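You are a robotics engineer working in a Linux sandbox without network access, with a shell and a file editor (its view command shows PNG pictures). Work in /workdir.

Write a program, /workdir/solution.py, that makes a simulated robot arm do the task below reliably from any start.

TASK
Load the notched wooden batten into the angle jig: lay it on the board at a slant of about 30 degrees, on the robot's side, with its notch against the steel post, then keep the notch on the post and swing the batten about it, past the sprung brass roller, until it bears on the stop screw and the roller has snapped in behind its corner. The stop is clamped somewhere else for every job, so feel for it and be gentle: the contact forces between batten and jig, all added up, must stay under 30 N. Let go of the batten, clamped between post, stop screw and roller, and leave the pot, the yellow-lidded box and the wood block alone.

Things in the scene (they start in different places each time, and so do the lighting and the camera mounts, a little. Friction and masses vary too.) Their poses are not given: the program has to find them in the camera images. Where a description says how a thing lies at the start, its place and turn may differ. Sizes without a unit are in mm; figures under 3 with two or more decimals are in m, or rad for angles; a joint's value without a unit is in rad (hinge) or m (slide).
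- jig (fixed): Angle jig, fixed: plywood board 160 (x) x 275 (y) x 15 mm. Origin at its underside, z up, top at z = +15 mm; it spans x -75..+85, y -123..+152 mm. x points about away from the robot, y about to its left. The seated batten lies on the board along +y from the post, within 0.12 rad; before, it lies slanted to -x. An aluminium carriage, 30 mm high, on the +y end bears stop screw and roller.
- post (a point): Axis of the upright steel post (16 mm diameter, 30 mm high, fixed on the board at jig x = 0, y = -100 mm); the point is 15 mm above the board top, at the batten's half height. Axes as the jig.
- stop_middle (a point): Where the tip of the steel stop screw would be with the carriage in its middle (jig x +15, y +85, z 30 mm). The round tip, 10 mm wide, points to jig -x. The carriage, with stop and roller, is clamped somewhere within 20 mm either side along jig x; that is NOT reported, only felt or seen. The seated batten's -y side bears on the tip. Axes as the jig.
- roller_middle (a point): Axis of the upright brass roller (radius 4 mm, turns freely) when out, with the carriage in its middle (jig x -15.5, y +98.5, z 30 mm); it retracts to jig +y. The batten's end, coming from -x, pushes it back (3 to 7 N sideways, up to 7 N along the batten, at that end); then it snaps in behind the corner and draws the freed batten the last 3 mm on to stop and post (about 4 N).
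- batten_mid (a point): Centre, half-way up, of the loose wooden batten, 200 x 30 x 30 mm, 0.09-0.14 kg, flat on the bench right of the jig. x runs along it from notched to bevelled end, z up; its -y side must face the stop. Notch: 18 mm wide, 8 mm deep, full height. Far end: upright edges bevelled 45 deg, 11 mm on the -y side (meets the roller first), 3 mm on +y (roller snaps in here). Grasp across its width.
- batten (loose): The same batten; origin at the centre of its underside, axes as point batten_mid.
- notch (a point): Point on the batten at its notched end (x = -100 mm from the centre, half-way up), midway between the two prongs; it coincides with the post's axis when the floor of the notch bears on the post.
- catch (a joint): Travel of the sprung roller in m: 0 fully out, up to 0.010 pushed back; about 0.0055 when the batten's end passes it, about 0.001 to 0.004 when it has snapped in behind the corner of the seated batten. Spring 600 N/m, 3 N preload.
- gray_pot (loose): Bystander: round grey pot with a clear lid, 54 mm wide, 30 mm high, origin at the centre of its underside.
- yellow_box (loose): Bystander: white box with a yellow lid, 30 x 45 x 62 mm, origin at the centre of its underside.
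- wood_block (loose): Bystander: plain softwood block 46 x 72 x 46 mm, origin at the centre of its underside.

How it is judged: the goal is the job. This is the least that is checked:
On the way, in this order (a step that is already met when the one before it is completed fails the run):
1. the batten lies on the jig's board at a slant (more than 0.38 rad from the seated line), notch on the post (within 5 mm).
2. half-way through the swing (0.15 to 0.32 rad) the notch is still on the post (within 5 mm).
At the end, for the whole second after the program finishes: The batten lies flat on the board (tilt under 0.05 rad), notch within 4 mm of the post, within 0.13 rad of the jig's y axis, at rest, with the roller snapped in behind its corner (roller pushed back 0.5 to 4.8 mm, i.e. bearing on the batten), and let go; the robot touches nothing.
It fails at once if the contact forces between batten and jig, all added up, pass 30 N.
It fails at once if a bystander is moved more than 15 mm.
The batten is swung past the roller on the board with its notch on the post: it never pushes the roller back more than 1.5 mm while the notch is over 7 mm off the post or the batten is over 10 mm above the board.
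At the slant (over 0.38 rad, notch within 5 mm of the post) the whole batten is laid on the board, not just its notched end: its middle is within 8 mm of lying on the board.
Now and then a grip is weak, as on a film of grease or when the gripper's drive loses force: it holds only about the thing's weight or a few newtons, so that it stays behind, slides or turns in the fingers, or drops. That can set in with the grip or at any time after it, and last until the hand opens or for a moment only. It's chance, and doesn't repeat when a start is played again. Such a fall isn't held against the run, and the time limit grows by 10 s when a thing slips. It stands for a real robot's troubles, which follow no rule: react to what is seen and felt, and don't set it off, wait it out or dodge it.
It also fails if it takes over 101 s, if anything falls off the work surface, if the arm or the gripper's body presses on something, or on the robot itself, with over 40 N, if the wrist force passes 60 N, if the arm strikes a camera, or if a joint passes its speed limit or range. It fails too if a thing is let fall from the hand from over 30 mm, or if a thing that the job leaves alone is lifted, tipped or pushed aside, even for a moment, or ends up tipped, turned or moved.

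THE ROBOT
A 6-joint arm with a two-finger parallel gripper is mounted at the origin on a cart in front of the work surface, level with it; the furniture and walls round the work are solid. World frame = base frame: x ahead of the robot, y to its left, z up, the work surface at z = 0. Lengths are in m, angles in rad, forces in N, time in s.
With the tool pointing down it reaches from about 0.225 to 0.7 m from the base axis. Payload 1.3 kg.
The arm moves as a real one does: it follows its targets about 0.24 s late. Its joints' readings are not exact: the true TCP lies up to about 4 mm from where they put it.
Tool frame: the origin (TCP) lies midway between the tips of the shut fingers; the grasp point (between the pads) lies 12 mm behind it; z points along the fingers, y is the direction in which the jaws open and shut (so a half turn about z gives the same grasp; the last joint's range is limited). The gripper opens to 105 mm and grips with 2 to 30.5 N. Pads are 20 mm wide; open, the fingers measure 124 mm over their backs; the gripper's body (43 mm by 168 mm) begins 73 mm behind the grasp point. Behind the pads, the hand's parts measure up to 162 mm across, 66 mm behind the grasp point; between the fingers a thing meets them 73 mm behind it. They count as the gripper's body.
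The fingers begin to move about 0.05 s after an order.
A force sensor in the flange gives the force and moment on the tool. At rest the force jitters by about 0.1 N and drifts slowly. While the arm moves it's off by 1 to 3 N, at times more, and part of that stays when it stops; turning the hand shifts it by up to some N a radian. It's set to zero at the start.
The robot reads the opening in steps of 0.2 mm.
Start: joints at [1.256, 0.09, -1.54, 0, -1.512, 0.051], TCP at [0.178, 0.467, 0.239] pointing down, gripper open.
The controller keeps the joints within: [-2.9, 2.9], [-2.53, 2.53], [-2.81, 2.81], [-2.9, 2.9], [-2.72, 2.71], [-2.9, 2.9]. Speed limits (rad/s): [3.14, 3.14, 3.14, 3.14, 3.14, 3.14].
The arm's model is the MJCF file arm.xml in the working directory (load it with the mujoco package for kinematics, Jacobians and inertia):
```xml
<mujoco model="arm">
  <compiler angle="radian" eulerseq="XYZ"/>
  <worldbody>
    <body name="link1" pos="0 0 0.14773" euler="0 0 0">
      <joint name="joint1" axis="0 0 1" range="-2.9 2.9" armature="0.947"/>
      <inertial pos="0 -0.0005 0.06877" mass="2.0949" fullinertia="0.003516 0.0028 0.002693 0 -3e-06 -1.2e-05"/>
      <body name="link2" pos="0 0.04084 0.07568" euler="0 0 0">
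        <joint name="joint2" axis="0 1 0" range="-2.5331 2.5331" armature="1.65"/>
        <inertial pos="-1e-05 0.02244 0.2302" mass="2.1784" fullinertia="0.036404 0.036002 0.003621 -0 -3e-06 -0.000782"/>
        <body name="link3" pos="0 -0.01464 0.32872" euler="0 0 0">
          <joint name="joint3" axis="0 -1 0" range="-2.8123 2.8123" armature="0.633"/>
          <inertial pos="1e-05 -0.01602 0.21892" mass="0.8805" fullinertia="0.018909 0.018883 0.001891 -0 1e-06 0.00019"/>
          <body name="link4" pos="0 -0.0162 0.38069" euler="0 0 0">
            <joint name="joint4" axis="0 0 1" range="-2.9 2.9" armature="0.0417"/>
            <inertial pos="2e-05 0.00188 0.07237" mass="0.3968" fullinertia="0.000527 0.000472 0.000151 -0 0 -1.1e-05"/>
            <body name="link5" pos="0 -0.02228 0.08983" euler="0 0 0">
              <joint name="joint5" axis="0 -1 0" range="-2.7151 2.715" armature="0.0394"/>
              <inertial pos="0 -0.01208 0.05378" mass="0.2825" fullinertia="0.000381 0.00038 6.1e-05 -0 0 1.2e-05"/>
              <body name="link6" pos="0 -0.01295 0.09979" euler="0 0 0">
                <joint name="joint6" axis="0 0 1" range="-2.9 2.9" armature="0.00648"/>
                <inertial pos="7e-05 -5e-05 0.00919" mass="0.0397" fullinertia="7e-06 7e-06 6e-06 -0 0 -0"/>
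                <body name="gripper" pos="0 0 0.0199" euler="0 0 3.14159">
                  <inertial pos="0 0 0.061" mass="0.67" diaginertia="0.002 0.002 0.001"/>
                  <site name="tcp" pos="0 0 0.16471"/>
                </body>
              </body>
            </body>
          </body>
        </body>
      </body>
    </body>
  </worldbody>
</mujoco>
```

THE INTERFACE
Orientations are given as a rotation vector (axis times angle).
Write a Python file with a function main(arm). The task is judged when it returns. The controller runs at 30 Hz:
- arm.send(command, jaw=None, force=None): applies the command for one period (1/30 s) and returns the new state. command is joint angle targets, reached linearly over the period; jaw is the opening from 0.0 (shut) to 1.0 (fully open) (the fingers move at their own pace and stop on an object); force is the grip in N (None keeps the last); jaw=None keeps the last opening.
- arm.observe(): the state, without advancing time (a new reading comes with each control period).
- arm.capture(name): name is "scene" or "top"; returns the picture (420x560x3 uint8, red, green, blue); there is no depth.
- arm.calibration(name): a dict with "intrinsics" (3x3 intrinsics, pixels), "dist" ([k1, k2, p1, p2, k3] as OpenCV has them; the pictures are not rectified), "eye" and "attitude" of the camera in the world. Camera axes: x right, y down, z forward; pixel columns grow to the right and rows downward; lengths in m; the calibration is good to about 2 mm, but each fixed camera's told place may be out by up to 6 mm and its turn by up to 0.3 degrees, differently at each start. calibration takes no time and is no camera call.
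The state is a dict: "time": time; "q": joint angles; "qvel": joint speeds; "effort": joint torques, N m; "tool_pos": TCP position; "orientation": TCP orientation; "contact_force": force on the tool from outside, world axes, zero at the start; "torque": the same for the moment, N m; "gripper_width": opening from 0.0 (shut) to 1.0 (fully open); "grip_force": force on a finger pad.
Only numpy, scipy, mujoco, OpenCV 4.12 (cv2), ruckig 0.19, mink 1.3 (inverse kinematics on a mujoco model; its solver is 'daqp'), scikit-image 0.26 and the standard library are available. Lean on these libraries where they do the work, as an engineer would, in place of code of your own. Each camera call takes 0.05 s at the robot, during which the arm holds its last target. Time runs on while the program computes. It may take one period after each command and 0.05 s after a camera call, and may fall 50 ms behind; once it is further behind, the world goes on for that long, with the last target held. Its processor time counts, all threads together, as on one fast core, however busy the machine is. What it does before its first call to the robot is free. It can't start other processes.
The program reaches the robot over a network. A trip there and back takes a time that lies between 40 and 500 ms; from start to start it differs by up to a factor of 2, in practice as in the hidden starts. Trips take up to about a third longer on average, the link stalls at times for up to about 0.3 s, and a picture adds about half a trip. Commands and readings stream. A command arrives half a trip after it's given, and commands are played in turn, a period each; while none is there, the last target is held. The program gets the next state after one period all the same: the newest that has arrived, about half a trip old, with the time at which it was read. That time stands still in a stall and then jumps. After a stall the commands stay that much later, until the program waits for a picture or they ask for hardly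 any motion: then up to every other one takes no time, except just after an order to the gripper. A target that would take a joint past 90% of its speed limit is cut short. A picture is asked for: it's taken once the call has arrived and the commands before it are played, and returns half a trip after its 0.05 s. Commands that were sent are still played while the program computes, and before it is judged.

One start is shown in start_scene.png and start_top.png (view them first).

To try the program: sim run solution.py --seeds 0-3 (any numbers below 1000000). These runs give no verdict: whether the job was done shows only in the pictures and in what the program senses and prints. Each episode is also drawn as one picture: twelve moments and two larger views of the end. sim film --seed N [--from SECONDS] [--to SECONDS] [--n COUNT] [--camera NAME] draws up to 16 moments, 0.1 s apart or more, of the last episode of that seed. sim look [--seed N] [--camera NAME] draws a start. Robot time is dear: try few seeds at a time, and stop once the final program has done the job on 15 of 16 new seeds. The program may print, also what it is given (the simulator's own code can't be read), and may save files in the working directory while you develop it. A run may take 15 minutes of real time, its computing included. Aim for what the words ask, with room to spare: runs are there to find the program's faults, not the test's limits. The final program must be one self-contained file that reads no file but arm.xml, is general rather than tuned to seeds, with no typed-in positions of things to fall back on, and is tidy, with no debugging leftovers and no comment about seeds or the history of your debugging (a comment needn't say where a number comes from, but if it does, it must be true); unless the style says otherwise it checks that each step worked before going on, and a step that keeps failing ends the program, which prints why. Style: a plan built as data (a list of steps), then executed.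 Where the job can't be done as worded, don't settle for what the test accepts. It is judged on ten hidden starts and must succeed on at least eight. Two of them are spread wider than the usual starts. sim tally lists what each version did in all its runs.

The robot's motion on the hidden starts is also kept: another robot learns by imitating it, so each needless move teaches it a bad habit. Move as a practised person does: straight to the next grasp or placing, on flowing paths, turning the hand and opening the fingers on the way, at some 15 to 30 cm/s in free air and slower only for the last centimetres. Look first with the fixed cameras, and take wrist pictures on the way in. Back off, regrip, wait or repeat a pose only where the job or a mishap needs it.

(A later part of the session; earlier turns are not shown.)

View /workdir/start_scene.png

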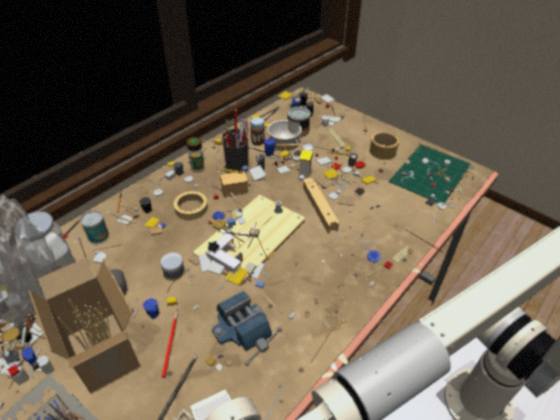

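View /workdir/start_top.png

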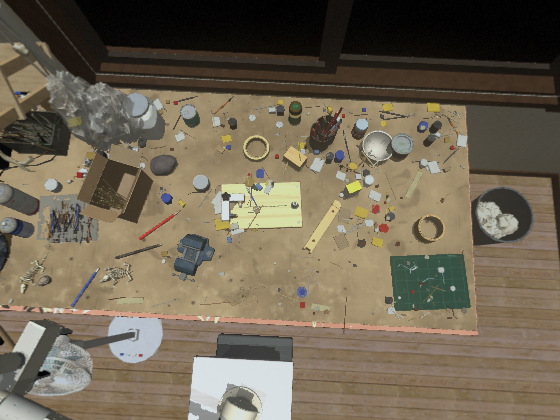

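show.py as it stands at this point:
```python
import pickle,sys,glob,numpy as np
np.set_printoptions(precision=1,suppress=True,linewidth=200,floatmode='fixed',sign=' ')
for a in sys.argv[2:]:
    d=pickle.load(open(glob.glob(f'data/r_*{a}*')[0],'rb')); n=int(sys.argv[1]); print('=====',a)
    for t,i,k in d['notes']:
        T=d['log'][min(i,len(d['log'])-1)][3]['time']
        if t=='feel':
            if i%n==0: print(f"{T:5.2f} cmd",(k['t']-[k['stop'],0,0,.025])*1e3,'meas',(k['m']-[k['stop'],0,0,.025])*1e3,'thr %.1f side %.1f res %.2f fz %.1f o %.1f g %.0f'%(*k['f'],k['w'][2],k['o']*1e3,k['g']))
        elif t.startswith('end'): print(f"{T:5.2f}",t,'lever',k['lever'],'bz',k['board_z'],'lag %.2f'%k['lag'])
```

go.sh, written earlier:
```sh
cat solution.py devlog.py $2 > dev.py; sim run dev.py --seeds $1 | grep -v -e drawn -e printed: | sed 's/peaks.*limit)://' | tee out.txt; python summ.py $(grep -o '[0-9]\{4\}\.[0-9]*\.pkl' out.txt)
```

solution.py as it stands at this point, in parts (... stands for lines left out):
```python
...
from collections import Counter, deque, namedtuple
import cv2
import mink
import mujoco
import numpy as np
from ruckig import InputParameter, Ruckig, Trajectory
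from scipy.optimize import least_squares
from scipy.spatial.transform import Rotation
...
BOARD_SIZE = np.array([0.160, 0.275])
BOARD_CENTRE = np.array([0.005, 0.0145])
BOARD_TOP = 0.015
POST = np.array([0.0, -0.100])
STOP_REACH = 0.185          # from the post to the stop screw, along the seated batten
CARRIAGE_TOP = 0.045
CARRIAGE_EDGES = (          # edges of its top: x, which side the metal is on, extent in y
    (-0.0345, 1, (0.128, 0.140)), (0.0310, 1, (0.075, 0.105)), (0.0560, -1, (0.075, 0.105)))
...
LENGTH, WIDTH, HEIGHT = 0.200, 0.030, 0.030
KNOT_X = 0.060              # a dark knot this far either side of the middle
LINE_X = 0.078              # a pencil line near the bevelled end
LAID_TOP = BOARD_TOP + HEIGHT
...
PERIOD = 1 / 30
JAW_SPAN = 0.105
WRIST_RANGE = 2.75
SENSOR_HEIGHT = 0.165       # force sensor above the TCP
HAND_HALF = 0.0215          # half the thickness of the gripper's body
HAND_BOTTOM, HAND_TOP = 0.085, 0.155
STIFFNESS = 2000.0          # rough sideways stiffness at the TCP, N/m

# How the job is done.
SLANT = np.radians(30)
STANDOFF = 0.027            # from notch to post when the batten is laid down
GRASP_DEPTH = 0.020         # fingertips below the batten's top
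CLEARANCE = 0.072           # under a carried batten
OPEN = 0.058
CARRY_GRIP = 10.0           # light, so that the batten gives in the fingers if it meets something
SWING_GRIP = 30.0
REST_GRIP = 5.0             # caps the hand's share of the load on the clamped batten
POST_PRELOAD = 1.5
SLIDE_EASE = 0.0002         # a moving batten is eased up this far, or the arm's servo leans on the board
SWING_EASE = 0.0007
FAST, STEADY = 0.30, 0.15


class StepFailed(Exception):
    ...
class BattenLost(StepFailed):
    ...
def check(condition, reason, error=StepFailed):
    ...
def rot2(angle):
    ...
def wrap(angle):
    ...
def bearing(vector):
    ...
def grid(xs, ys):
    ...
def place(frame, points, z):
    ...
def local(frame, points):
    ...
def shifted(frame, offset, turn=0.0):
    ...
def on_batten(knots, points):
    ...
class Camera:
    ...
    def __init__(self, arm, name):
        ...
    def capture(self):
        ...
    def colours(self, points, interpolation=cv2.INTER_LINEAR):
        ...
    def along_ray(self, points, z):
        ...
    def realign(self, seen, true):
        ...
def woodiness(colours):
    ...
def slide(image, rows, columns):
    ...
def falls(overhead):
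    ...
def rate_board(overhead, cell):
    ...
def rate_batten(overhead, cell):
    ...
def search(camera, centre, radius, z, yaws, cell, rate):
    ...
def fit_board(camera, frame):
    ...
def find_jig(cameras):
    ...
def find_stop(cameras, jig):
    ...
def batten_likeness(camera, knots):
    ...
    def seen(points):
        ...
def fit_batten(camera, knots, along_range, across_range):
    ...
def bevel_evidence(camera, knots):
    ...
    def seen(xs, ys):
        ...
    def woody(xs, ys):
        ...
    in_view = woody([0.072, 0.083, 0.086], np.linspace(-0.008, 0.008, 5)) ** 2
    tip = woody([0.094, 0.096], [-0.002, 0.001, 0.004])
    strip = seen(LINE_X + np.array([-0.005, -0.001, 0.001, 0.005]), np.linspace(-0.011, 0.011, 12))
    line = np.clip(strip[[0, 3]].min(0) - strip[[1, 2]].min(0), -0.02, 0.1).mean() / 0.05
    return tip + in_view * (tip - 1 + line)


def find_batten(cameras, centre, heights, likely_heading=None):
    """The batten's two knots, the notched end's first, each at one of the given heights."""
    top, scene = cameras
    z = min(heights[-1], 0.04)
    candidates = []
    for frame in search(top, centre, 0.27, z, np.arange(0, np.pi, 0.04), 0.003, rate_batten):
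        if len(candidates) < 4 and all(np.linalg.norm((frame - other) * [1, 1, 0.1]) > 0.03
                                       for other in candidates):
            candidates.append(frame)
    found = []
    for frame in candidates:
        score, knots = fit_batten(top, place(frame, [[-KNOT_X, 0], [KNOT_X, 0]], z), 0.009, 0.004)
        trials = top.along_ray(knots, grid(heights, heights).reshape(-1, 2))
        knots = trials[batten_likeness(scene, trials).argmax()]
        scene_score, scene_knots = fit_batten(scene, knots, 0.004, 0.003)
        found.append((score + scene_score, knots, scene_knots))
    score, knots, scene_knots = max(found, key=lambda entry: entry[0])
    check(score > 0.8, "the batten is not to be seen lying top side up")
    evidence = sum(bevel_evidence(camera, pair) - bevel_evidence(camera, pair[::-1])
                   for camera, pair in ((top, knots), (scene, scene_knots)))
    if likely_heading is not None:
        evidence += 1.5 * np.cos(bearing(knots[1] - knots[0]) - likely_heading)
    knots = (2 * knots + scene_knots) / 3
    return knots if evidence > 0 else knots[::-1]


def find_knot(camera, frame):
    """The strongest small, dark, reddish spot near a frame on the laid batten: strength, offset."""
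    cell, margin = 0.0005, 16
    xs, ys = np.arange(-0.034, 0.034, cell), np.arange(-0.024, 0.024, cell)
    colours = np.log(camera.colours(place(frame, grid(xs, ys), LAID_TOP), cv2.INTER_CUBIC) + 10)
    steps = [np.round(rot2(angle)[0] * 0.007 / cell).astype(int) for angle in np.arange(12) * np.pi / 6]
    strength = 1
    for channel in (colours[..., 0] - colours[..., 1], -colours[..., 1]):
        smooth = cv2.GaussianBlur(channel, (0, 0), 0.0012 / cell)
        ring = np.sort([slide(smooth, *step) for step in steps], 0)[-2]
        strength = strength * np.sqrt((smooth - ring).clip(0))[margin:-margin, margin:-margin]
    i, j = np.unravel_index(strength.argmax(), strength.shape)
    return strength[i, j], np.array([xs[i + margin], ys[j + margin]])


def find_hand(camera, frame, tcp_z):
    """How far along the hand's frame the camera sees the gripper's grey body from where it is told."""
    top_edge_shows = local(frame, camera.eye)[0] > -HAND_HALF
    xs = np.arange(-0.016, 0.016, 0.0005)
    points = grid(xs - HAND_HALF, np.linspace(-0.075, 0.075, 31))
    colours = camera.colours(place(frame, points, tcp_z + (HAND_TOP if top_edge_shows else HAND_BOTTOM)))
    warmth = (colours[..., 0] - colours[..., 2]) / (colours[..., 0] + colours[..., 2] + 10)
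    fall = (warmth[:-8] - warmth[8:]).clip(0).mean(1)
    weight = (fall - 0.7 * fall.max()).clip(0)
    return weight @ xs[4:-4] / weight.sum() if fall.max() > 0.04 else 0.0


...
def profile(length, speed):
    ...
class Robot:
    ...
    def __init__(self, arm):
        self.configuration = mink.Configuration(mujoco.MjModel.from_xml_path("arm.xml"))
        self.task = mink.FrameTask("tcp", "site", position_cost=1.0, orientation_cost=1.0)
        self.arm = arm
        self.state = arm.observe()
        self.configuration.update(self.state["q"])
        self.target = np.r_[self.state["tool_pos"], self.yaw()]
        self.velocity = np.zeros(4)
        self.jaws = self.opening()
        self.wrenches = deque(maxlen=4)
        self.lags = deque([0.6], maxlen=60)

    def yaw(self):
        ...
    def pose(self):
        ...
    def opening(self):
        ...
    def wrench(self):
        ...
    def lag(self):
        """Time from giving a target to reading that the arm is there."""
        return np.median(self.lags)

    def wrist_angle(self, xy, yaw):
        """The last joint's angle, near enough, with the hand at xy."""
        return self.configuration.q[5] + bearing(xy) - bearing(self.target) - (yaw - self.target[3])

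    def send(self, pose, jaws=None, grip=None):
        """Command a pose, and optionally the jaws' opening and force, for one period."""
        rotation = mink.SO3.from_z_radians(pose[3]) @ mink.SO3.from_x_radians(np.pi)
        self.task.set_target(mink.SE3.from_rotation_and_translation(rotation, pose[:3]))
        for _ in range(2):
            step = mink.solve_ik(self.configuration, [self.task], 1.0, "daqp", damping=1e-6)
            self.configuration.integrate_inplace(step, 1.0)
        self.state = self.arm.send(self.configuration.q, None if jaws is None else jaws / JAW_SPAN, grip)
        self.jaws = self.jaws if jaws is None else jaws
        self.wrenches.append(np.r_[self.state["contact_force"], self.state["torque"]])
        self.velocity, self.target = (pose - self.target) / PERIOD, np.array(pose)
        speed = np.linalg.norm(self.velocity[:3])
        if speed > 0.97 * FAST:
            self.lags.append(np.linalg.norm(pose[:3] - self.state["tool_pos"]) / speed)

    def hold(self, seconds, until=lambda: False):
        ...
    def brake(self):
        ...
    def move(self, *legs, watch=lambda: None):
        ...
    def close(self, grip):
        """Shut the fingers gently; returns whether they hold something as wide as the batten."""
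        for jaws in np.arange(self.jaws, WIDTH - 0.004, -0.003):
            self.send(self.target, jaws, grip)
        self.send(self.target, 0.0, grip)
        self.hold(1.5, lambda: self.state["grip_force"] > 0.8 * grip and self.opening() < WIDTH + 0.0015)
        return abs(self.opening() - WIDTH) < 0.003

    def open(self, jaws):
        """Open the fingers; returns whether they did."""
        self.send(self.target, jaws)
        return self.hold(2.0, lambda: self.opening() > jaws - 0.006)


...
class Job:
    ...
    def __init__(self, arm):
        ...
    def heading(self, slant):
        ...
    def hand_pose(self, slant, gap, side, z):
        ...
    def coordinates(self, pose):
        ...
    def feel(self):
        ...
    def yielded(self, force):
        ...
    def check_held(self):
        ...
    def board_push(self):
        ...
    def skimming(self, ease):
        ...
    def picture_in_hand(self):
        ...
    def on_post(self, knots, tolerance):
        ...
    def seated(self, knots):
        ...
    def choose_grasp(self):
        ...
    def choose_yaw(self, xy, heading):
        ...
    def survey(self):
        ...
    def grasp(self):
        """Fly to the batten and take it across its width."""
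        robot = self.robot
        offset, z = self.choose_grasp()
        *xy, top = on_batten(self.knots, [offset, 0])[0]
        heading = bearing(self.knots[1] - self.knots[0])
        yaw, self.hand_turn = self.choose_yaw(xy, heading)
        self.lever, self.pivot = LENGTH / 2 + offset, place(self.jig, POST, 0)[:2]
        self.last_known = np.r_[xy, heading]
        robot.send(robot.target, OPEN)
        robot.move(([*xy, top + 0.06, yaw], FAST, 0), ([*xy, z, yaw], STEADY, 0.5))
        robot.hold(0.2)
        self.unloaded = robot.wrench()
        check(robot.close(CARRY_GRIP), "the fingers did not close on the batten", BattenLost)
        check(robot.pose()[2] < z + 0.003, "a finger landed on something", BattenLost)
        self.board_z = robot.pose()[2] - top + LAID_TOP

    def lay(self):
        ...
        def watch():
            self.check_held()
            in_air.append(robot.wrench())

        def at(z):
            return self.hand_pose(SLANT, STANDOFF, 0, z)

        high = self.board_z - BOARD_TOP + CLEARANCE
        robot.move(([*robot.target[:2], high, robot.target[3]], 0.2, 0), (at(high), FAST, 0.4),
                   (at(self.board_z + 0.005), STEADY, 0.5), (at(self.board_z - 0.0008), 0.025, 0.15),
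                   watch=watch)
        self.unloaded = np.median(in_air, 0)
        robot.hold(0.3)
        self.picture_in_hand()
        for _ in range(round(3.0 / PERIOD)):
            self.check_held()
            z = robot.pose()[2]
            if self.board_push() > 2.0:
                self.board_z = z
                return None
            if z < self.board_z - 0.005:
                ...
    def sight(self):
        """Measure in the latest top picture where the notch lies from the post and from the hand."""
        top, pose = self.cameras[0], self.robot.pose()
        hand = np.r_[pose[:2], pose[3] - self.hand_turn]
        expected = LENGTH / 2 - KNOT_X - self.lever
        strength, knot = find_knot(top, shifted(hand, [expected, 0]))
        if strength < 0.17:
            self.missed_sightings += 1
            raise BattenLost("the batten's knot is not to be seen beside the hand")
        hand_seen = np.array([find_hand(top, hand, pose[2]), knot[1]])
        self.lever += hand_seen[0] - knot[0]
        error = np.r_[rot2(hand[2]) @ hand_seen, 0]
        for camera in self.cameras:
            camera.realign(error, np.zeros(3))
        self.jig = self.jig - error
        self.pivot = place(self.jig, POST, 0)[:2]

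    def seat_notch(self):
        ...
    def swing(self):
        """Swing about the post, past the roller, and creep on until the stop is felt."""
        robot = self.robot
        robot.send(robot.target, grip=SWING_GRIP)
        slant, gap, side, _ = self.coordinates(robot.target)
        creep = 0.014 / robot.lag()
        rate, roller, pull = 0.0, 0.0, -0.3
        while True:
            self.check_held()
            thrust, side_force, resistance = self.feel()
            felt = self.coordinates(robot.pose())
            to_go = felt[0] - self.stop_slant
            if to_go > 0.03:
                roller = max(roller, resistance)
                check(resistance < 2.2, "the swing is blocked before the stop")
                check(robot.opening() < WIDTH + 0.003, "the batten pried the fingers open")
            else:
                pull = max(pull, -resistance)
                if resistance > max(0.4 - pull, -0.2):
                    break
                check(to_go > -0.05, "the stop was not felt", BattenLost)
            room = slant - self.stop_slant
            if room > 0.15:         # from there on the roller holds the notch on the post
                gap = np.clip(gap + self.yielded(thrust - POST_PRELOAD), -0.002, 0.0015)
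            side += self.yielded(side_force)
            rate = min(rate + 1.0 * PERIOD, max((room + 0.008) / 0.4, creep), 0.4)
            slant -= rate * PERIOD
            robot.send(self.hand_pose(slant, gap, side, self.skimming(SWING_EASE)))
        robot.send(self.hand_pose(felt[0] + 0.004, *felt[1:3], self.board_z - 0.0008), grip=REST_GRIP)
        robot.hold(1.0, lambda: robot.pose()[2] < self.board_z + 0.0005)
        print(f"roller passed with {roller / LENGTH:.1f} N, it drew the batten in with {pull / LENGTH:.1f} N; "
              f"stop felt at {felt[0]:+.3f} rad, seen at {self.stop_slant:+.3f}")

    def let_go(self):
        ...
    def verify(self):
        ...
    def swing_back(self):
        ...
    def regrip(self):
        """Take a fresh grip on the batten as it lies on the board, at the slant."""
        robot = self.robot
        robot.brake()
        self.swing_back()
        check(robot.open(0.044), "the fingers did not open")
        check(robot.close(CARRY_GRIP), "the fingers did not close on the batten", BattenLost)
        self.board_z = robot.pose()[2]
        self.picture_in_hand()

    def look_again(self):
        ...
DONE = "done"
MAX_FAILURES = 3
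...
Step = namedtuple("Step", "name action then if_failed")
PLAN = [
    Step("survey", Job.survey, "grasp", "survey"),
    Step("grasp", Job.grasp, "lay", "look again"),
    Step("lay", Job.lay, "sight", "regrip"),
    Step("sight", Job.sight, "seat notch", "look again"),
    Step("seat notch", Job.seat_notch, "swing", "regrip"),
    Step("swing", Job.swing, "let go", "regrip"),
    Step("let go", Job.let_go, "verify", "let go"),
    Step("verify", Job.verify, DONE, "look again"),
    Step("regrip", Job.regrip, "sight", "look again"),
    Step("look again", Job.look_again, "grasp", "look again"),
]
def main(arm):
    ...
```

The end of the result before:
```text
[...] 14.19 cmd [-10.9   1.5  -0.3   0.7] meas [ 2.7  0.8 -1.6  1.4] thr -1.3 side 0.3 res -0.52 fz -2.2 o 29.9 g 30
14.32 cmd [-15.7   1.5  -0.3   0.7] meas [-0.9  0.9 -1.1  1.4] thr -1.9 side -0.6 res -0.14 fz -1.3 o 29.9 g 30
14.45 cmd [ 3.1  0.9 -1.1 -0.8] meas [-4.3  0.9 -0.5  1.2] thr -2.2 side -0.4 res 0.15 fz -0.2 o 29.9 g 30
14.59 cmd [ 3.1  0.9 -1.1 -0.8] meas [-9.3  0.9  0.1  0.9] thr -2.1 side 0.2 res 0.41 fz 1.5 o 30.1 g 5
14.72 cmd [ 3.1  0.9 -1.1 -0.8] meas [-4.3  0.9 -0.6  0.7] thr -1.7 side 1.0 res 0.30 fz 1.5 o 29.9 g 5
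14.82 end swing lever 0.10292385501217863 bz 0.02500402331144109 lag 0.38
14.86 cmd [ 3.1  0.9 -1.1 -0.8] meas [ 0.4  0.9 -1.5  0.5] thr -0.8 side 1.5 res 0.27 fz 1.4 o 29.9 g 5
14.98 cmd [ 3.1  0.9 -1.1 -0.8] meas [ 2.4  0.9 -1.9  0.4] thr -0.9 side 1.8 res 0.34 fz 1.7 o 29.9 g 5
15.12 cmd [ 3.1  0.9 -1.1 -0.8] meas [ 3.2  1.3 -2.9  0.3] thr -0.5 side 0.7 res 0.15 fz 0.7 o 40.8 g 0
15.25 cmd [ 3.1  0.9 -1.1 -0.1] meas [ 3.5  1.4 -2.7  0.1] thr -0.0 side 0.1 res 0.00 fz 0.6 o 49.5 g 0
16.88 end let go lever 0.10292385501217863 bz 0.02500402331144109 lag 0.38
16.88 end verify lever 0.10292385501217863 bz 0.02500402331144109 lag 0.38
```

```bash
cd /workdir; cat > inj_drop.py <<'E'
import random as _r
_rnd=_r.Random(_os.urandom(8)); _when=_rnd.randint(14,62); _st={'n':None}
_osend=_Spy.send
def _isend(s,q,jaw=None,force=None):
    lays=[i for t,i,k in s.notes if t=='lay']
    if lays:
        n=len(s.log)-lays[0]
        if n==_when: print('INJECT drop at',n,s.log[-1][3]['tool_pos']); jaw=.33
        if n==_when+7: jaw=0.
    return _osend(s,q,jaw,force)
_Spy.send=_isend
E
bash go.sh 30-37 inj_drop.py
```

```text
seed 30: ran (26.37 s, 0.47 s of it while the program computed)
   {'wrist_N': 10.49, 'joint_speed': 0.43}
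    INJECT drop at 45 [ 0.535  -0.2564  0.0851]
    lay: the batten slipped out of the fingers
    roller passed with 5.4 N, it drew the batten in with 4.2 N; stop felt at -0.072 rad, seen at -0.062
    the batten is seated
    log data/r_1799218654.068.pkl
seed 31: ran (26.77 s, 0.51 s of it while the program computed)
   {'wrist_N': 7.54, 'joint_speed': 0.38}
    INJECT drop at 47 [ 0.5672 -0.3044  0.0853]
    lay: the batten slipped out of the fingers
    roller passed with 3.8 N, it drew the batten in with 3.8 N; stop felt at -0.048 rad, seen at -0.043
    the batten is seated
    log data/r_1799218654.285.pkl
seed 32: ran (26.01 s, 0.45 s of it while the program computed)
   {'wrist_N': 13.07, 'joint_speed': 0.34}
    INJECT drop at 44 [ 0.4265 -0.2693  0.0851]
    lay: the batten slipped out of the fingers
    roller passed with 6.3 N, it drew the batten in with 2.9 N; stop felt at -0.052 rad, seen at -0.059
    the batten is seated
    log data/r_1799218656.164.pkl
seed 33: ran (27.1 s, 0.47 s of it while the program computed)
   {'wrist_N': 10.33, 'joint_speed': 0.62}
    INJECT drop at 25 [ 0.5478 -0.3579  0.0496]
    lay: the batten slipped out of the fingers
    roller passed with 4.6 N, it drew the batten in with 3.3 N; stop felt at -0.025 rad, seen at -0.027
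    the batten is seated
    log data/r_1799218654.096.pkl
seed 34: ran (35.78 s, 1.3 s of it while the program computed)
   {'wrist_N': 12.4, 'joint_speed': 0.5}
    INJECT drop at 58 [ 0.4559 -0.1527  0.0844]
    lay: the batten slipped out of the fingers
    sight: the batten's knot is not to be seen beside the hand
    grasp: the fingers did not close on the batten
    look again: the batten is not to be seen lying top side up
    look again: the batten is not to be seen lying top side up
    look again: the batten is not to be seen lying top side up
    giving up: 'look again' failed 3 times
    log data/r_1799218681.844.pkl
seed 35: ran (36.14 s, 0.84 s of it while the program computed)
   {'wrist_N': 1.72, 'joint_speed': 0.4}
    INJECT drop at 49 [ 0.5041 -0.2723  0.0854]
    lay: the batten slipped out of the fingers
    grasp: the fingers did not close on the batten
    grasp: the fingers did not close on the batten
    grasp: the fingers did not close on the batten
    giving up: 'grasp' failed 3 times
    log data/r_1799218678.373.pkl
seed 36: ran (17.22 s, 0.26 s of it while the program computed)
   {'wrist_N': 20.36, 'joint_speed': 0.4}
    INJECT drop at 60 [ 0.4505 -0.1201  0.0844]
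    roller passed with 4.9 N, it drew the batten in with 3.1 N; stop felt at -0.043 rad, seen at -0.046
    the batten is seated
    log data/r_1799218668.849.pkl
seed 37: ran (27.07 s, 0.47 s of it while the program computed)
   {'wrist_N': 8.75, 'joint_speed': 0.36}
    INJECT drop at 59 [ 0.5179 -0.2184  0.0854]
    lay: the batten slipped out of the fingers
    roller passed with 4.7 N, it drew the batten in with 1.5 N; stop felt at +0.035 rad, seen at +0.032
    the batten is seated
    log data/r_1799218674.899.pkl
8 run
8654.068.pkl lag 0.34 {'post': 16, 'roller': 20, 'stop': 16, 'rest': 14} {'dz': -0.0, 'gap': -0.0, 'side': -0.0, 'hmax': 2.3, 'gmax': 0.5, 'minh': 0.1, 'endh': 0.4}
8654.285.pkl lag 0.42 {'post': 12, 'roller': 17, 'stop': 16, 'rest': 13} {'dz': 1.7, 'gap': -0.0, 'side': -0.0, 'hmax': 1.9, 'gmax': 0.6, 'minh': -0.1, 'endh': 0.6}
8656.164.pkl lag 0.38 {'post': 22, 'roller': 25, 'stop': 17, 'rest': 16} {'dz': 0.7, 'gap': -0.0, 'side': -0.0, 'hmax': 1.7, 'gmax': 0.7, 'minh': 0.4, 'endh': 0.5}
8654.096.pkl lag 0.38 {'post': 14, 'roller': 19, 'stop': 13, 'rest': 14} {'dz': -0.2, 'gap': -0.0, 'side': -0.0, 'hmax': 1.6, 'gmax': 0.6, 'minh': 0.1, 'endh': 0.6}
8681.844.pkl lag 0.39 {'post': 19} {'dz': 3.1}
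8678.373.pkl lag 0.37 {'post': 2} {'dz': 0.0}
8668.849.pkl lag 0.34 {'post': 27, 'roller': 21, 'stop': 21, 'rest': 22} {'dz': 6.6, 'gap': -0.0, 'side': -0.0, 'hmax': 1.9, 'gmax': 0.8, 'minh': 0.1, 'endh': 0.2}
8674.899.pkl lag 0.40 {'post': 13, 'roller': 20, 'stop': 19, 'rest': 19} {'dz': 0.0, 'gap': -0.0, 'side': -0.0, 'hmax': 1.5, 'gmax': 0.1, 'minh': 0.1, 'endh': 0.3}
```

```bash
cd /workdir; cat > pv.py <<'E'
import pickle,sys,glob,numpy as np,cv2
from solution import *
np.set_printoptions(precision=4,suppress=True)
class A:
    def __init__(s,d): s.d=d
    def calibration(s,n): return s.d['cal'][n]
rows=[]
for a in sys.argv[1:]:
    d=pickle.load(open(glob.glob(f'data/r_*{a}*')[0],'rb')); C={n:Camera(A(d),n) for n in('top','scene')}
    for t,i,k in d['notes']:
        if t in('end survey','end look again'): print(a,t,k['knots'].ravel())
    ims=[]
    for n,im,i,s in d['pics'][2:8]:
        c=C[n]; c.image=im.astype(np.float32)
        ims.append(c.colours(place(np.zeros(3),grid(np.arange(.72,.3,-.0009),np.arange(.1,-.45,-.001)),.035),cv2.INTER_CUBIC).clip(0,255).astype(np.uint8))
    ims+=[ims[0]*0]*(-len(ims)%3)
    rows+=[np.hstack(ims[i:i+3]) for i in range(0,len(ims),3)]
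cv2.imwrite('z.png',np.vstack(rows)[...,::-1])
E
python pv.py 8681.844 8678.373
```

View /workdir/z.png

```text
8681.844 end survey [ 0.3475 -0.2822  0.03    0.4647 -0.2565  0.03  ]
8681.844 end look again [ 0.4232 -0.05    0.036   0.4409 -0.1692  0.03  ]
8681.844 end look again [ 0.7508 -0.0084  0.032   0.6857  0.0927  0.0261]
8681.844 end look again [ 0.7508 -0.0084  0.032   0.6857  0.0927  0.0261]
8681.844 end look again [ 0.7508 -0.0084  0.032   0.6857  0.0927  0.0261]
8681.844 end look again [ 0.7508 -0.0084  0.032   0.6857  0.0927  0.0261]
8678.373 end survey [ 0.4378 -0.2914  0.03    0.5206 -0.3782  0.03  ]
8678.373 end look again [ 0.6952 -0.1142  0.026   0.6751  0.005   0.026 ]
8678.373 end look again [ 0.6949 -0.1142  0.026   0.6749  0.005   0.026 ]
8678.373 end look again [ 0.6948 -0.114   0.026   0.6748  0.0051  0.026 ]
```

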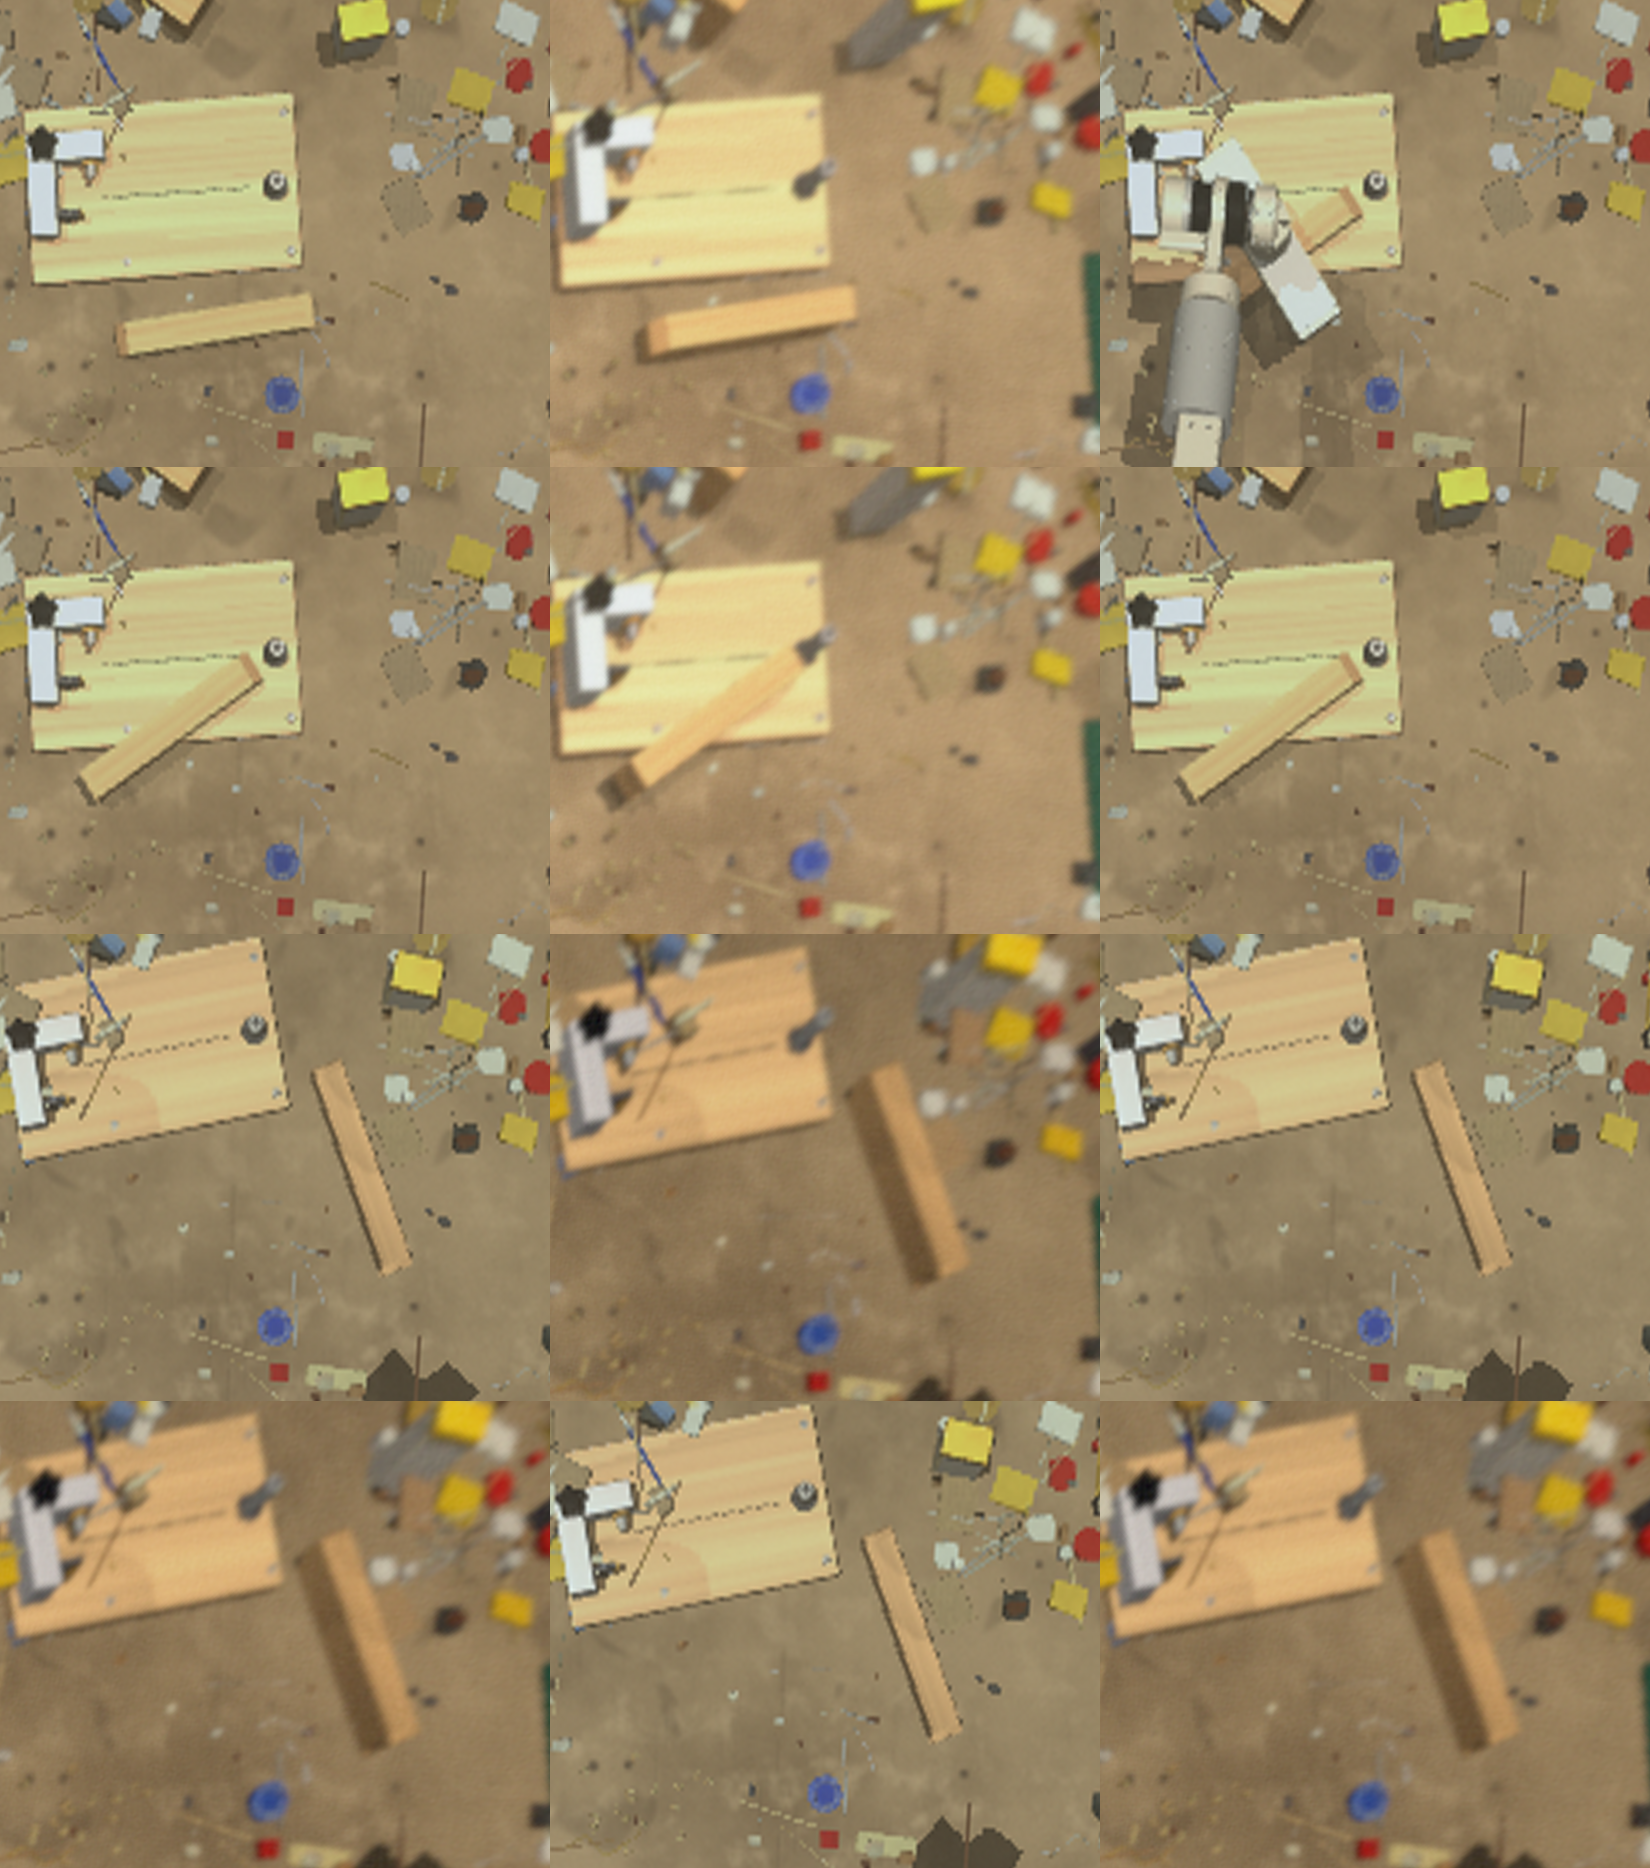

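```bash
cd /workdir; python - <<'E'
exec(open('ed.py').read())
rep('''        found.append((score + scene_score, knots, scene_knots))
    score, knots, scene_knots = max(found, key=lambda entry: entry[0])
    check(score > 0.8, "the batten is not to be seen lying top side up")
''','''        spots = [find_knot(top, np.r_[knot[:2], frame[2]], knot[2], (0.004, 0.003))[0] for knot in knots]
        if score + scene_score > 1.0 and max(spots) > KNOT_STRENGTH:
            found.append((score + scene_score, knots, scene_knots))
    check(found, "the batten is not to be seen lying top side up")
    _, knots, scene_knots = max(found, key=lambda entry: entry[0])
''')
rep('''def find_knot(camera, frame):
    """The strongest small, dark, reddish spot near a frame on the laid batten: strength, offset."""
    cell, margin = 0.0005, 16
    xs, ys = np.arange(-0.034, 0.034, cell), np.arange(-0.024, 0.024, cell)
    colours = np.log(camera.colours(place(frame, grid(xs, ys), LAID_TOP), cv2.INTER_CUBIC) + 10)
''','''def find_knot(camera, frame, z, reach):
    """The strongest small, dark, reddish spot within reach (x, y) of a frame: its strength and offset."""
    cell, margin = 0.0005, 16
    xs, ys = (np.arange(-half, half, cell) for half in np.add(reach, margin * cell))
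    colours = np.log(camera.colours(place(frame, grid(xs, ys), z), cv2.INTER_CUBIC) + 10)
''')
i=s.index("def find_knot"); j=s.index("def find_hand"); fk=s[i:j]; s=s[:i]+s[j:]
rep("def find_batten(",fk+"def find_batten(")
rep("find_knot(top, shifted(hand, [expected, 0]))","find_knot(top, shifted(hand, [expected, 0]), LAID_TOP, (0.026, 0.016))")
rep("strength < 0.17","strength < KNOT_STRENGTH")
rep("LINE_X = ","KNOT_STRENGTH = 0.18        # the least by which a knot stands out in the top picture\nLINE_X = ")
between("CARRY_GRIP =","POST_PRELOAD","""CARRY_GRIP = 10.0
SOFT_GRIP = 6.0             # the batten gives in the fingers before it can press hard on the jig
SWING_GRIP = 30.0
""")
rep("grip=REST_GRIP","grip=SOFT_GRIP")
rep('''            in_air.append(robot.wrench())
''','''            in_air.append(robot.wrench())
            if robot.velocity[2] < 0 and robot.target[2] < self.board_z + 0.02:
                robot.grip = SOFT_GRIP
''')
rep('''                self.board_z = z
                return None
''','''                self.board_z = z
                return robot.send(at(z + SWING_EASE))
''')
# grip is a setting of the robot, like the jaws
rep('''        self.jaws = self.opening()
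''','''        self.jaws, self.grip = self.opening(), CARRY_GRIP
''')
rep('''    def send(self, pose, jaws=None, grip=None):
        """Command a pose, and optionally the jaws' opening and force, for one period."""
''','''    def send(self, pose):
        """Command a pose for one period, with the jaws' opening and force where these have been changed."""
''')
rep('''        self.state = self.arm.send(self.configuration.q, None if jaws is None else jaws / JAW_SPAN, grip)
        self.jaws = self.jaws if jaws is None else jaws
''','''        order = (self.jaws / JAW_SPAN, self.grip)
        self.state = self.arm.send(self.configuration.q, *(() if order == self.last_order else order))
        self.last_order = order
''')
rep("self.opening(), CARRY_GRIP\n","self.opening(), CARRY_GRIP\n        self.last_order = None\n")
rep('''        for jaws in np.arange(self.jaws, WIDTH - 0.004, -0.003):
            self.send(self.target, jaws, grip)
        self.send(self.target, 0.0, grip)
''','''        self.grip = grip
        while self.jaws > 0:
            self.jaws = self.jaws - 0.003 if self.jaws > WIDTH else 0.0
            self.send(self.target)
''')
rep("        self.send(self.target, jaws)\n","        self.jaws = jaws\n        self.send(self.target)\n")
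rep("        robot.send(robot.target, OPEN)\n","        robot.jaws = OPEN\n")
rep("        robot.send(robot.target, grip=SWING_GRIP)\n","        robot.grip = SWING_GRIP\n")
rep("        robot.send(self.hand_pose(felt[0] + 0.004, *felt[1:3], self.board_z - 0.0008), grip=SOFT_GRIP)","        robot.grip = SOFT_GRIP\n        robot.send(self.hand_pose(felt[0] + 0.004, *felt[1:3], self.board_z - 0.0008))")
rep('''check(robot.close(CARRY_GRIP), "the fingers did not close on the batten", BattenLost)
        self.board_z''','''check(robot.close(SOFT_GRIP), "the fingers did not close on the batten", BattenLost)
        self.board_z''')
save()
E
cat > t5.py <<'E'
import pickle,sys,glob,numpy as np,cv2
src=open('solution.py').read().replace("        if score + scene_score > 1.0","        DBG.append((round(float(score+scene_score),2),round(float(max(spots)),2),round(float(min(spots)),2)))\n        if score + scene_score > 1.0").replace("    knots = (2 * knots","    DBG.append(round(abs(float(evidence)),1))\n    knots = (2 * knots")
DBG=[]; exec(src)
np.set_printoptions(precision=3,suppress=True)
class A:
    def __init__(s,d): s.d=d
    def calibration(s,n): return s.d['cal'][n]
seen=set()
for f in sorted(glob.glob('data/r_*')):
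    d=pickle.load(open(f,'rb')); C=[Camera(A(d),n) for n in('top','scene')]
    for c,p in zip(C,d['pics']): c.image=p[1].astype(np.float32)
    jig=find_jig(C); key=tuple(d['cal']['top']['eye'])
    if key not in seen and len(sys.argv)>1:
        seen.add(key); DBG.clear(); find_batten(C,place(jig,[-.06,-.29],0)[:2],np.array([.03])); print(f[-12:],'start',DBG)
    P=d['pics']
    for k in range(2,len(P)-1):
        if P[k][0]=='top' and P[k+1][0]=='scene' and any(t=='look again' for t,_,_ in d['notes']):
            for c,p in zip(C,P[k:]): c.image=p[1].astype(np.float32)
            DBG.clear()
            try: kn=find_batten(C,np.array([.52,-.2]),np.arange(.026,.085,.002)).ravel()
            except StepFailed: kn=None
            print(f[-12:],'again',DBG,kn)
E
python t5.py all; python show.py 5 8656.164 | awk '$1>16'
```

```text
7602.947.pkl start [(1.79, 0.52, 0.52), (0.88, 0.35, 0.07), (0.32, 0.08, 0.05), (0.43, 0.35, 0.1), 6.2]
7603.415.pkl start [(1.74, 0.58, 0.45), (0.83, 0.2, 0.0), (0.61, 0.07, 0.0), (0.68, 0.0, 0.0), 1.8]
7603.791.pkl start [(2.11, 0.63, 0.53), (0.78, 0.13, 0.0), (0.62, 0.21, 0.08), (0.58, 0.63, 0.02), 6.1]
7603.796.pkl start [(1.68, 0.46, 0.34), (0.41, 0.01, 0.0), (0.63, 0.01, 0.0), (0.82, 0.0, 0.0), 6.5]
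7610.901.pkl start [(1.69, 0.39, 0.27), (0.7, 0.0, 0.0), (0.94, 0.0, 0.0), (0.43, 0.27, 0.0), 6.3]
7611.396.pkl start [(1.62, 0.68, 0.66), (0.78, 0.26, 0.14), (1.43, 0.68, 0.66), (0.55, 0.16, 0.01), 6.6]
7611.409.pkl start [(2.03, 0.39, 0.39), (1.53, 0.0, 0.0), (0.46, 0.0, 0.0), (0.42, 0.0, 0.0), 5.0]
7611.743.pkl start [(1.83, 0.57, 0.56), (0.55, 0.17, 0.0), (0.75, 0.0, 0.0), (0.48, 0.01, 0.0), 6.1]
7618.301.pkl start [(2.03, 0.4, 0.35), (0.68, 0.0, 0.0), (0.44, 0.0, 0.0), (0.37, 0.01, 0.0), 6.2]
7618.803.pkl start [(1.69, 0.39, 0.36), (0.32, 0.01, 0.0), (0.46, 0.36, 0.03), (0.31, 0.37, 0.0), 3.7]
7619.501.pkl start [(1.44, 0.4, 0.15), (1.35, 0.12, 0.0), (0.54, 0.24, 0.0), (0.78, 0.04, 0.0), 4.5]
7620.578.pkl start [(1.93, 0.36, 0.34), (1.09, 0.0, 0.0), (0.67, 0.07, 0.0), (0.88, 0.17, 0.05), 6.6]
8025.179.pkl start [(2.12, 0.54, 0.48), (0.7, 0.15, 0.0), (0.55, 0.0, 0.0), (0.84, 0.0, 0.0), 6.8]
8026.080.pkl start [(1.91, 0.4, 0.33), (0.65, 0.03, 0.0), (0.51, 0.04, 0.0), (0.23, 0.03, 0.0), 7.5]
8430.182.pkl start [(1.89, 0.2, 0.17), (0.36, 0.11, 0.0), (0.37, 0.0, 0.0), (0.75, 0.0, 0.0), 7.1]
8436.829.pkl start [(1.72, 0.41, 0.35), (0.72, 0.0, 0.0), (0.67, 0.0, 0.0), (0.41, 0.16, 0.0), 5.2]
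8436.899.pkl start [(1.83, 0.36, 0.34), (0.87, 0.0, 0.0), (0.45, 0.0, 0.0), (1.09, 0.0, 0.0), 5.6]
8443.048.pkl start [(2.0, 0.59, 0.45), (0.64, 0.0, 0.0), (0.66, 0.1, 0.0), (0.18, 0.0, 0.0), 1.9]
8446.208.pkl start [(1.65, 0.47, 0.43), (0.8, 0.01, 0.0), (0.71, 0.0, 0.0), (0.69, 0.0, 0.0), 3.2]
8451.353.pkl start [(1.85, 0.61, 0.57), (0.56, 0.03, 0.0), (0.52, 0.4, 0.19), (0.99, 0.21, 0.0), 6.1]
8454.108.pkl start [(1.47, 0.38, 0.35), (0.44, 0.32, 0.0), (0.77, 0.0, 0.0), (0.36, 0.0, 0.0), 3.3]
8455.904.pkl start [(2.12, 0.36, 0.3), (0.69, 0.0, 0.0), (0.6, 0.0, 0.0), (0.53, 0.3, 0.0), 6.2]
8604.531.pkl again [(2.06, 0.48, 0.26), (0.94, 0.03, 0.0), (0.95, 0.0, 0.0), (0.59, 0.49, 0.0), 5.3] [ 0.561 -0.295  0.03   0.448 -0.254  0.028]
8654.068.pkl start [(1.91, 0.42, 0.4), (0.78, 0.0, 0.0), (0.73, 0.0, 0.0), (0.56, 0.02, 0.0), 4.6]
8654.068.pkl again [(1.88, 0.4, 0.38), (0.65, 0.0, 0.0), (0.81, 0.0, 0.0), (0.68, 0.0, 0.0), 6.6] [ 0.449 -0.249  0.034  0.564 -0.219  0.046]
8654.096.pkl start [(1.56, 0.43, 0.31), (0.87, 0.0, 0.0), (0.59, 0.21, 0.0), (0.41, 0.38, 0.27), 4.2]
8654.096.pkl again [(1.11, 0.37, 0.0), (0.43, 0.38, 0.25), (0.91, 0.0, 0.0), (0.76, 0.36, 0.0), 4.2] [ 0.619 -0.326  0.03   0.515 -0.388  0.032]
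8654.285.pkl start [(1.55, 0.59, 0.0), (0.86, 0.0, 0.0), (1.02, 0.0, 0.0), (0.56, 0.33, 0.04), 3.7]
8654.285.pkl again [(1.83, 0.59, 0.48), (0.59, 0.03, 0.0), (0.92, 0.04, 0.03), (0.95, 0.0, 0.0), 6.9] [ 0.509 -0.292  0.038  0.604 -0.219  0.044]
8656.164.pkl start [(1.81, 0.51, 0.49), (1.18, 0.0, 0.0), (0.57, 0.07, 0.0), (0.43, 0.34, 0.06), 6.9]
8656.164.pkl again [(2.0, 0.55, 0.48), (0.66, 0.02, 0.0), (0.68, 0.01, 0.0), (0.78, 0.0, 0.0), 7.1] [ 0.392 -0.258  0.038  0.435 -0.146  0.054]
8668.849.pkl start [(1.98, 0.53, 0.41), (0.8, 0.0, 0.0), (0.75, 0.05, 0.0), (0.99, 0.01, 0.0), 5.7]
8674.899.pkl start [(1.96, 0.6, 0.52), (0.36, 0.04, 0.01), (0.67, 0.21, 0.0), (0.39, 0.0, 0.0), 6.2]
8674.899.pkl again [(2.14, 0.5, 0.46), (0.68, 0.03, 0.0), (0.64, 0.15, 0.06), (0.69, 0.32, 0.08), 6.3] [ 0.546 -0.224  0.03   0.533 -0.104  0.03 ]
8678.373.pkl start [(1.95, 0.32, 0.3), (0.26, 0.15, 0.0), (0.77, 0.0, 0.0), (0.31, 0.07, 0.0), 5.8]
8678.373.pkl again [(0.8, 0.0, 0.0), (1.33, 0.0, 0.0), (0.92, 0.01, 0.0), (0.95, 0.0, 0.0)] None
8678.373.pkl again [(0.79, 0.0, 0.0), (1.33, 0.0, 0.0), (0.89, 0.0, 0.0), (0.96, 0.0, 0.0)] None
8678.373.pkl again [(0.8, 0.0, 0.0), (1.31, 0.0, 0.0), (0.86, 0.02, 0.0), (0.95, 0.0, 0.0)] None
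8681.844.pkl start [(2.02, 0.53, 0.39), (0.6, 0.03, 0.0), (0.74, 0.0, 0.0), (0.37, 0.0, 0.0), 6.2]
8681.844.pkl again [(1.04, 0.01, 0.0), (0.51, 0.22, 0.0), (0.89, 0.0, 0.0), (0.46, 0.0, 0.0)] None
8681.844.pkl again [(0.53, 0.22, 0.0), (0.54, 0.01, 0.0), (0.49, 0.0, 0.0), (0.35, 0.03, 0.01)] None
8681.844.pkl again [(0.53, 0.22, 0.0), (0.55, 0.01, 0.0), (0.36, 0.03, 0.02), (0.75, 0.01, 0.0)] None
8681.844.pkl again [(0.51, 0.22, 0.0), (0.55, 0.01, 0.0), (0.55, 0.0, 0.0), (0.34, 0.03, 0.0)] None
8681.844.pkl again [(0.53, 0.22, 0.0), (0.55, 0.0, 0.0), (0.55, 0.0, 0.0), (0.33, 0.03, 0.02)] None
===== 8656.164
16.11 cmd [583.1  27.0   0.0  -0.5] meas [582.3  26.5  -0.5   2.6] thr -0.5 side 0.1 res 0.00 fz 1.5 o 29.9 g 10
16.48 end lay lever 0.1 bz 0.026016164075908663 lag 0.38
16.48 end sight lever 0.10450082412672913 bz 0.026016164075908663 lag 0.38
16.51 cmd [583.1  28.3  -1.9  -0.1] meas [582.7  28.0  -3.3   1.0] thr 0.4 side 0.6 res 0.11 fz 6.4 o 29.9 g 10
16.68 cmd [583.1  23.8  -0.4   1.4] meas [582.7  28.0  -3.3   1.0] thr 1.0 side 1.2 res 0.21 fz 8.7 o 29.9 g 10
16.84 cmd [583.1  14.5  -0.1   2.2] meas [585.6  27.9  -3.7   1.0] thr 0.7 side 0.7 res 0.09 fz 7.6 o 29.9 g 10
17.01 cmd [583.1   7.1  -0.0   2.7] meas [588.0  24.6  -2.4   1.0] thr 1.4 side -0.1 res -0.02 fz 7.2 o 29.9 g 10
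17.17 cmd [583.1   3.5  -0.0   2.9] meas [587.6  17.5  -1.1   1.0] thr 0.7 side -0.2 res -0.02 fz 5.7 o 29.9 g 10
17.34 cmd [583.1   1.7  -0.0   2.9] meas [ 584.7    9.7    0.4    1.1] thr -0.3 side -0.2 res -0.01 fz 2.6 o 29.9 g 10
17.51 cmd [583.1   0.7  -0.0   2.3] meas [ 583.1    5.2    1.1    1.4] thr -0.4 side -0.0 res 0.00 fz 0.5 o 29.9 g 10
17.67 cmd [583.1  -0.3  -0.0   1.8] meas [ 582.8    2.7    0.8    1.8] thr -0.1 side -0.0 res 0.02 fz 0.1 o 29.9 g 10
17.84 cmd [583.1  -1.2  -0.0   1.6] meas [ 583.0    1.3    0.6    2.0] thr -0.1 side -0.0 res 0.01 fz -0.2 o 29.9 g 10
18.01 cmd [583.1  -2.2  -0.0   1.4] meas [ 583.1    0.1    0.4    1.7] thr -0.1 side -0.0 res 0.02 fz -0.6 o 29.9 g 10
18.18 cmd [583.1  -3.1  -0.0   1.3] meas [583.1  -1.0   0.0   1.7] thr 0.1 side 0.1 res 0.02 fz 0.2 o 29.9 g 10
18.34 cmd [583.1  -4.1  -0.0   1.3] meas [583.1  -1.9  -0.0   1.6] thr 0.7 side 0.3 res 0.05 fz 1.3 o 29.9 g 10
18.50 cmd [583.1  -5.1   0.0   1.2] meas [583.0  -3.0  -0.0   1.4] thr 0.7 side 0.3 res 0.05 fz 1.3 o 29.9 g 10
18.67 cmd [583.1   0.5  -0.0   0.5] meas [583.2  -0.0  -0.0   1.4] thr 6.0 side 1.3 res 0.11 fz 5.8 o 29.9 g 10
18.67 end seat notch lever 0.10450082412672913 bz 0.026016164075908663 lag 0.38
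18.84 cmd [ 571.9    1.2    0.2    1.0] meas [583.4  -0.0  -0.1   1.4] thr 8.9 side 1.7 res 0.09 fz 8.1 o 29.9 g 30
19.01 cmd [ 533.1    1.5    0.5    1.3] meas [583.1  -0.0  -0.0   1.4] thr 9.8 side 1.8 res 0.13 fz 9.2 o 29.9 g 30
19.18 cmd [ 469.7    1.5    0.6    1.5] meas [ 568.7    0.0    0.3    1.4] thr 4.1 side -0.0 res 0.10 fz 3.5 o 29.9 g 30
19.34 cmd [ 403.1    1.5    0.6    1.6] meas [ 531.7    0.1    1.0    1.4] thr 1.0 side -0.4 res 0.09 fz 1.6 o 29.9 g 30
19.51 cmd [ 336.4    1.4    0.5    1.6] meas [ 475.1    0.1    1.0    1.4] thr 0.6 side -0.0 res 0.09 fz 1.8 o 29.9 g 30
19.68 cmd [ 269.7    1.3    0.6    1.7] meas [ 411.1    0.2    0.9    1.4] thr 1.4 side 0.5 res 0.13 fz 2.5 o 29.9 g 30
19.84 cmd [ 203.1    1.3    0.7    1.7] meas [ 345.2    0.2    0.9    1.5] thr 1.9 side 0.6 res 0.14 fz 2.0 o 29.9 g 30
19.99 cmd [ 136.6    1.4    0.7    1.7] meas [ 278.8    0.2    0.8    1.5] thr 2.2 side 0.7 res 0.15 fz 2.3 o 29.9 g 30
20.18 cmd [ 85.6   1.4   0.8   1.7] meas [ 215.6    0.3    0.8    1.5] thr 2.2 side 0.6 res 0.15 fz 1.8 o 29.9 g 30
20.34 cmd [ 52.6   1.4   0.9   1.7] meas [ 151.0    0.3    0.6    1.5] thr 2.0 side 0.5 res 0.13 fz 2.0 o 29.9 g 30
20.50 cmd [ 31.2   1.4   0.9   1.7] meas [ 99.4   0.2   1.3   1.5] thr 1.4 side -0.8 res 1.09 fz 5.1 o 29.9 g 30
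20.52 cmd [ 17.4   1.4   0.9   1.7] meas [ 86.1   0.2   1.4   1.5] thr 1.9 side 1.3 res 0.30 fz 3.3 o 29.9 g 30
20.84 cmd [ 8.4  1.4  1.1  1.7] meas [ 39.3   0.3   0.9   1.5] thr -0.1 side 1.0 res 0.29 fz 2.4 o 29.9 g 30
21.00 cmd [ 2.1  1.4  1.2  1.7] meas [ 30.5   0.3   1.0   1.5] thr -2.3 side 0.4 res 0.26 fz 1.2 o 29.9 g 30
21.17 cmd [-4.0  1.4  1.2  1.7] meas [ 18.3   0.4   0.4   2.0] thr -4.3 side -0.3 res -0.18 fz -0.7 o 29.9 g 30
21.34 cmd [-10.1   1.4   1.2   1.7] meas [10.1  0.4 -0.2  2.5] thr -5.1 side 0.2 res -0.36 fz 0.2 o 29.9 g 30
21.51 cmd [ 11.9   0.4   0.2   0.2] meas [ 4.6  0.5  0.7  2.2] thr -4.9 side -0.2 res 0.08 fz 1.3 o 29.9 g 30
21.68 cmd [ 11.9   0.4   0.2   0.2] meas [-0.2  0.6  1.5  1.7] thr -4.5 side -0.1 res 0.37 fz 2.1 o 29.9 g 30
21.84 cmd [ 11.9   0.4   0.2   0.2] meas [-4.7  0.7  1.8  1.5] thr -5.2 side 0.3 res 0.53 fz 3.2 o 30.1 g 5
22.01 cmd [ 11.9   0.4   0.2   0.2] meas [ 4.7  0.7  0.3  1.5] thr -6.0 side 0.1 res 0.17 fz 2.0 o 30.1 g 5
22.18 cmd [ 11.9   0.4   0.2   0.2] meas [ 9.9  0.7 -0.2  1.5] thr -5.0 side 0.9 res 0.18 fz 2.6 o 29.9 g 5
22.23 end swing lever 0.10450082412672913 bz 0.026016164075908663 lag 0.38
22.34 cmd [ 11.9   0.4   0.2   0.2] meas [11.0  0.8 -0.3  1.5] thr -5.0 side 1.3 res 0.18 fz 2.9 o 29.9 g 5
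22.51 cmd [ 11.9   0.4   0.2   0.2] meas [11.4  0.9 -0.5  1.5] thr -3.9 side 1.1 res 0.15 fz 2.5 o 30.2 g 0
22.68 cmd [ 11.9   0.4   0.2   0.2] meas [11.9  1.8 -1.2  1.4] thr -0.2 side -0.1 res 0.03 fz 1.0 o 48.7 g 0
24.37 end let go lever 0.10450082412672913 bz 0.026016164075908663 lag 0.38
24.37 end verify lever 0.10450082412672913 bz 0.026016164075908663 lag 0.38
```

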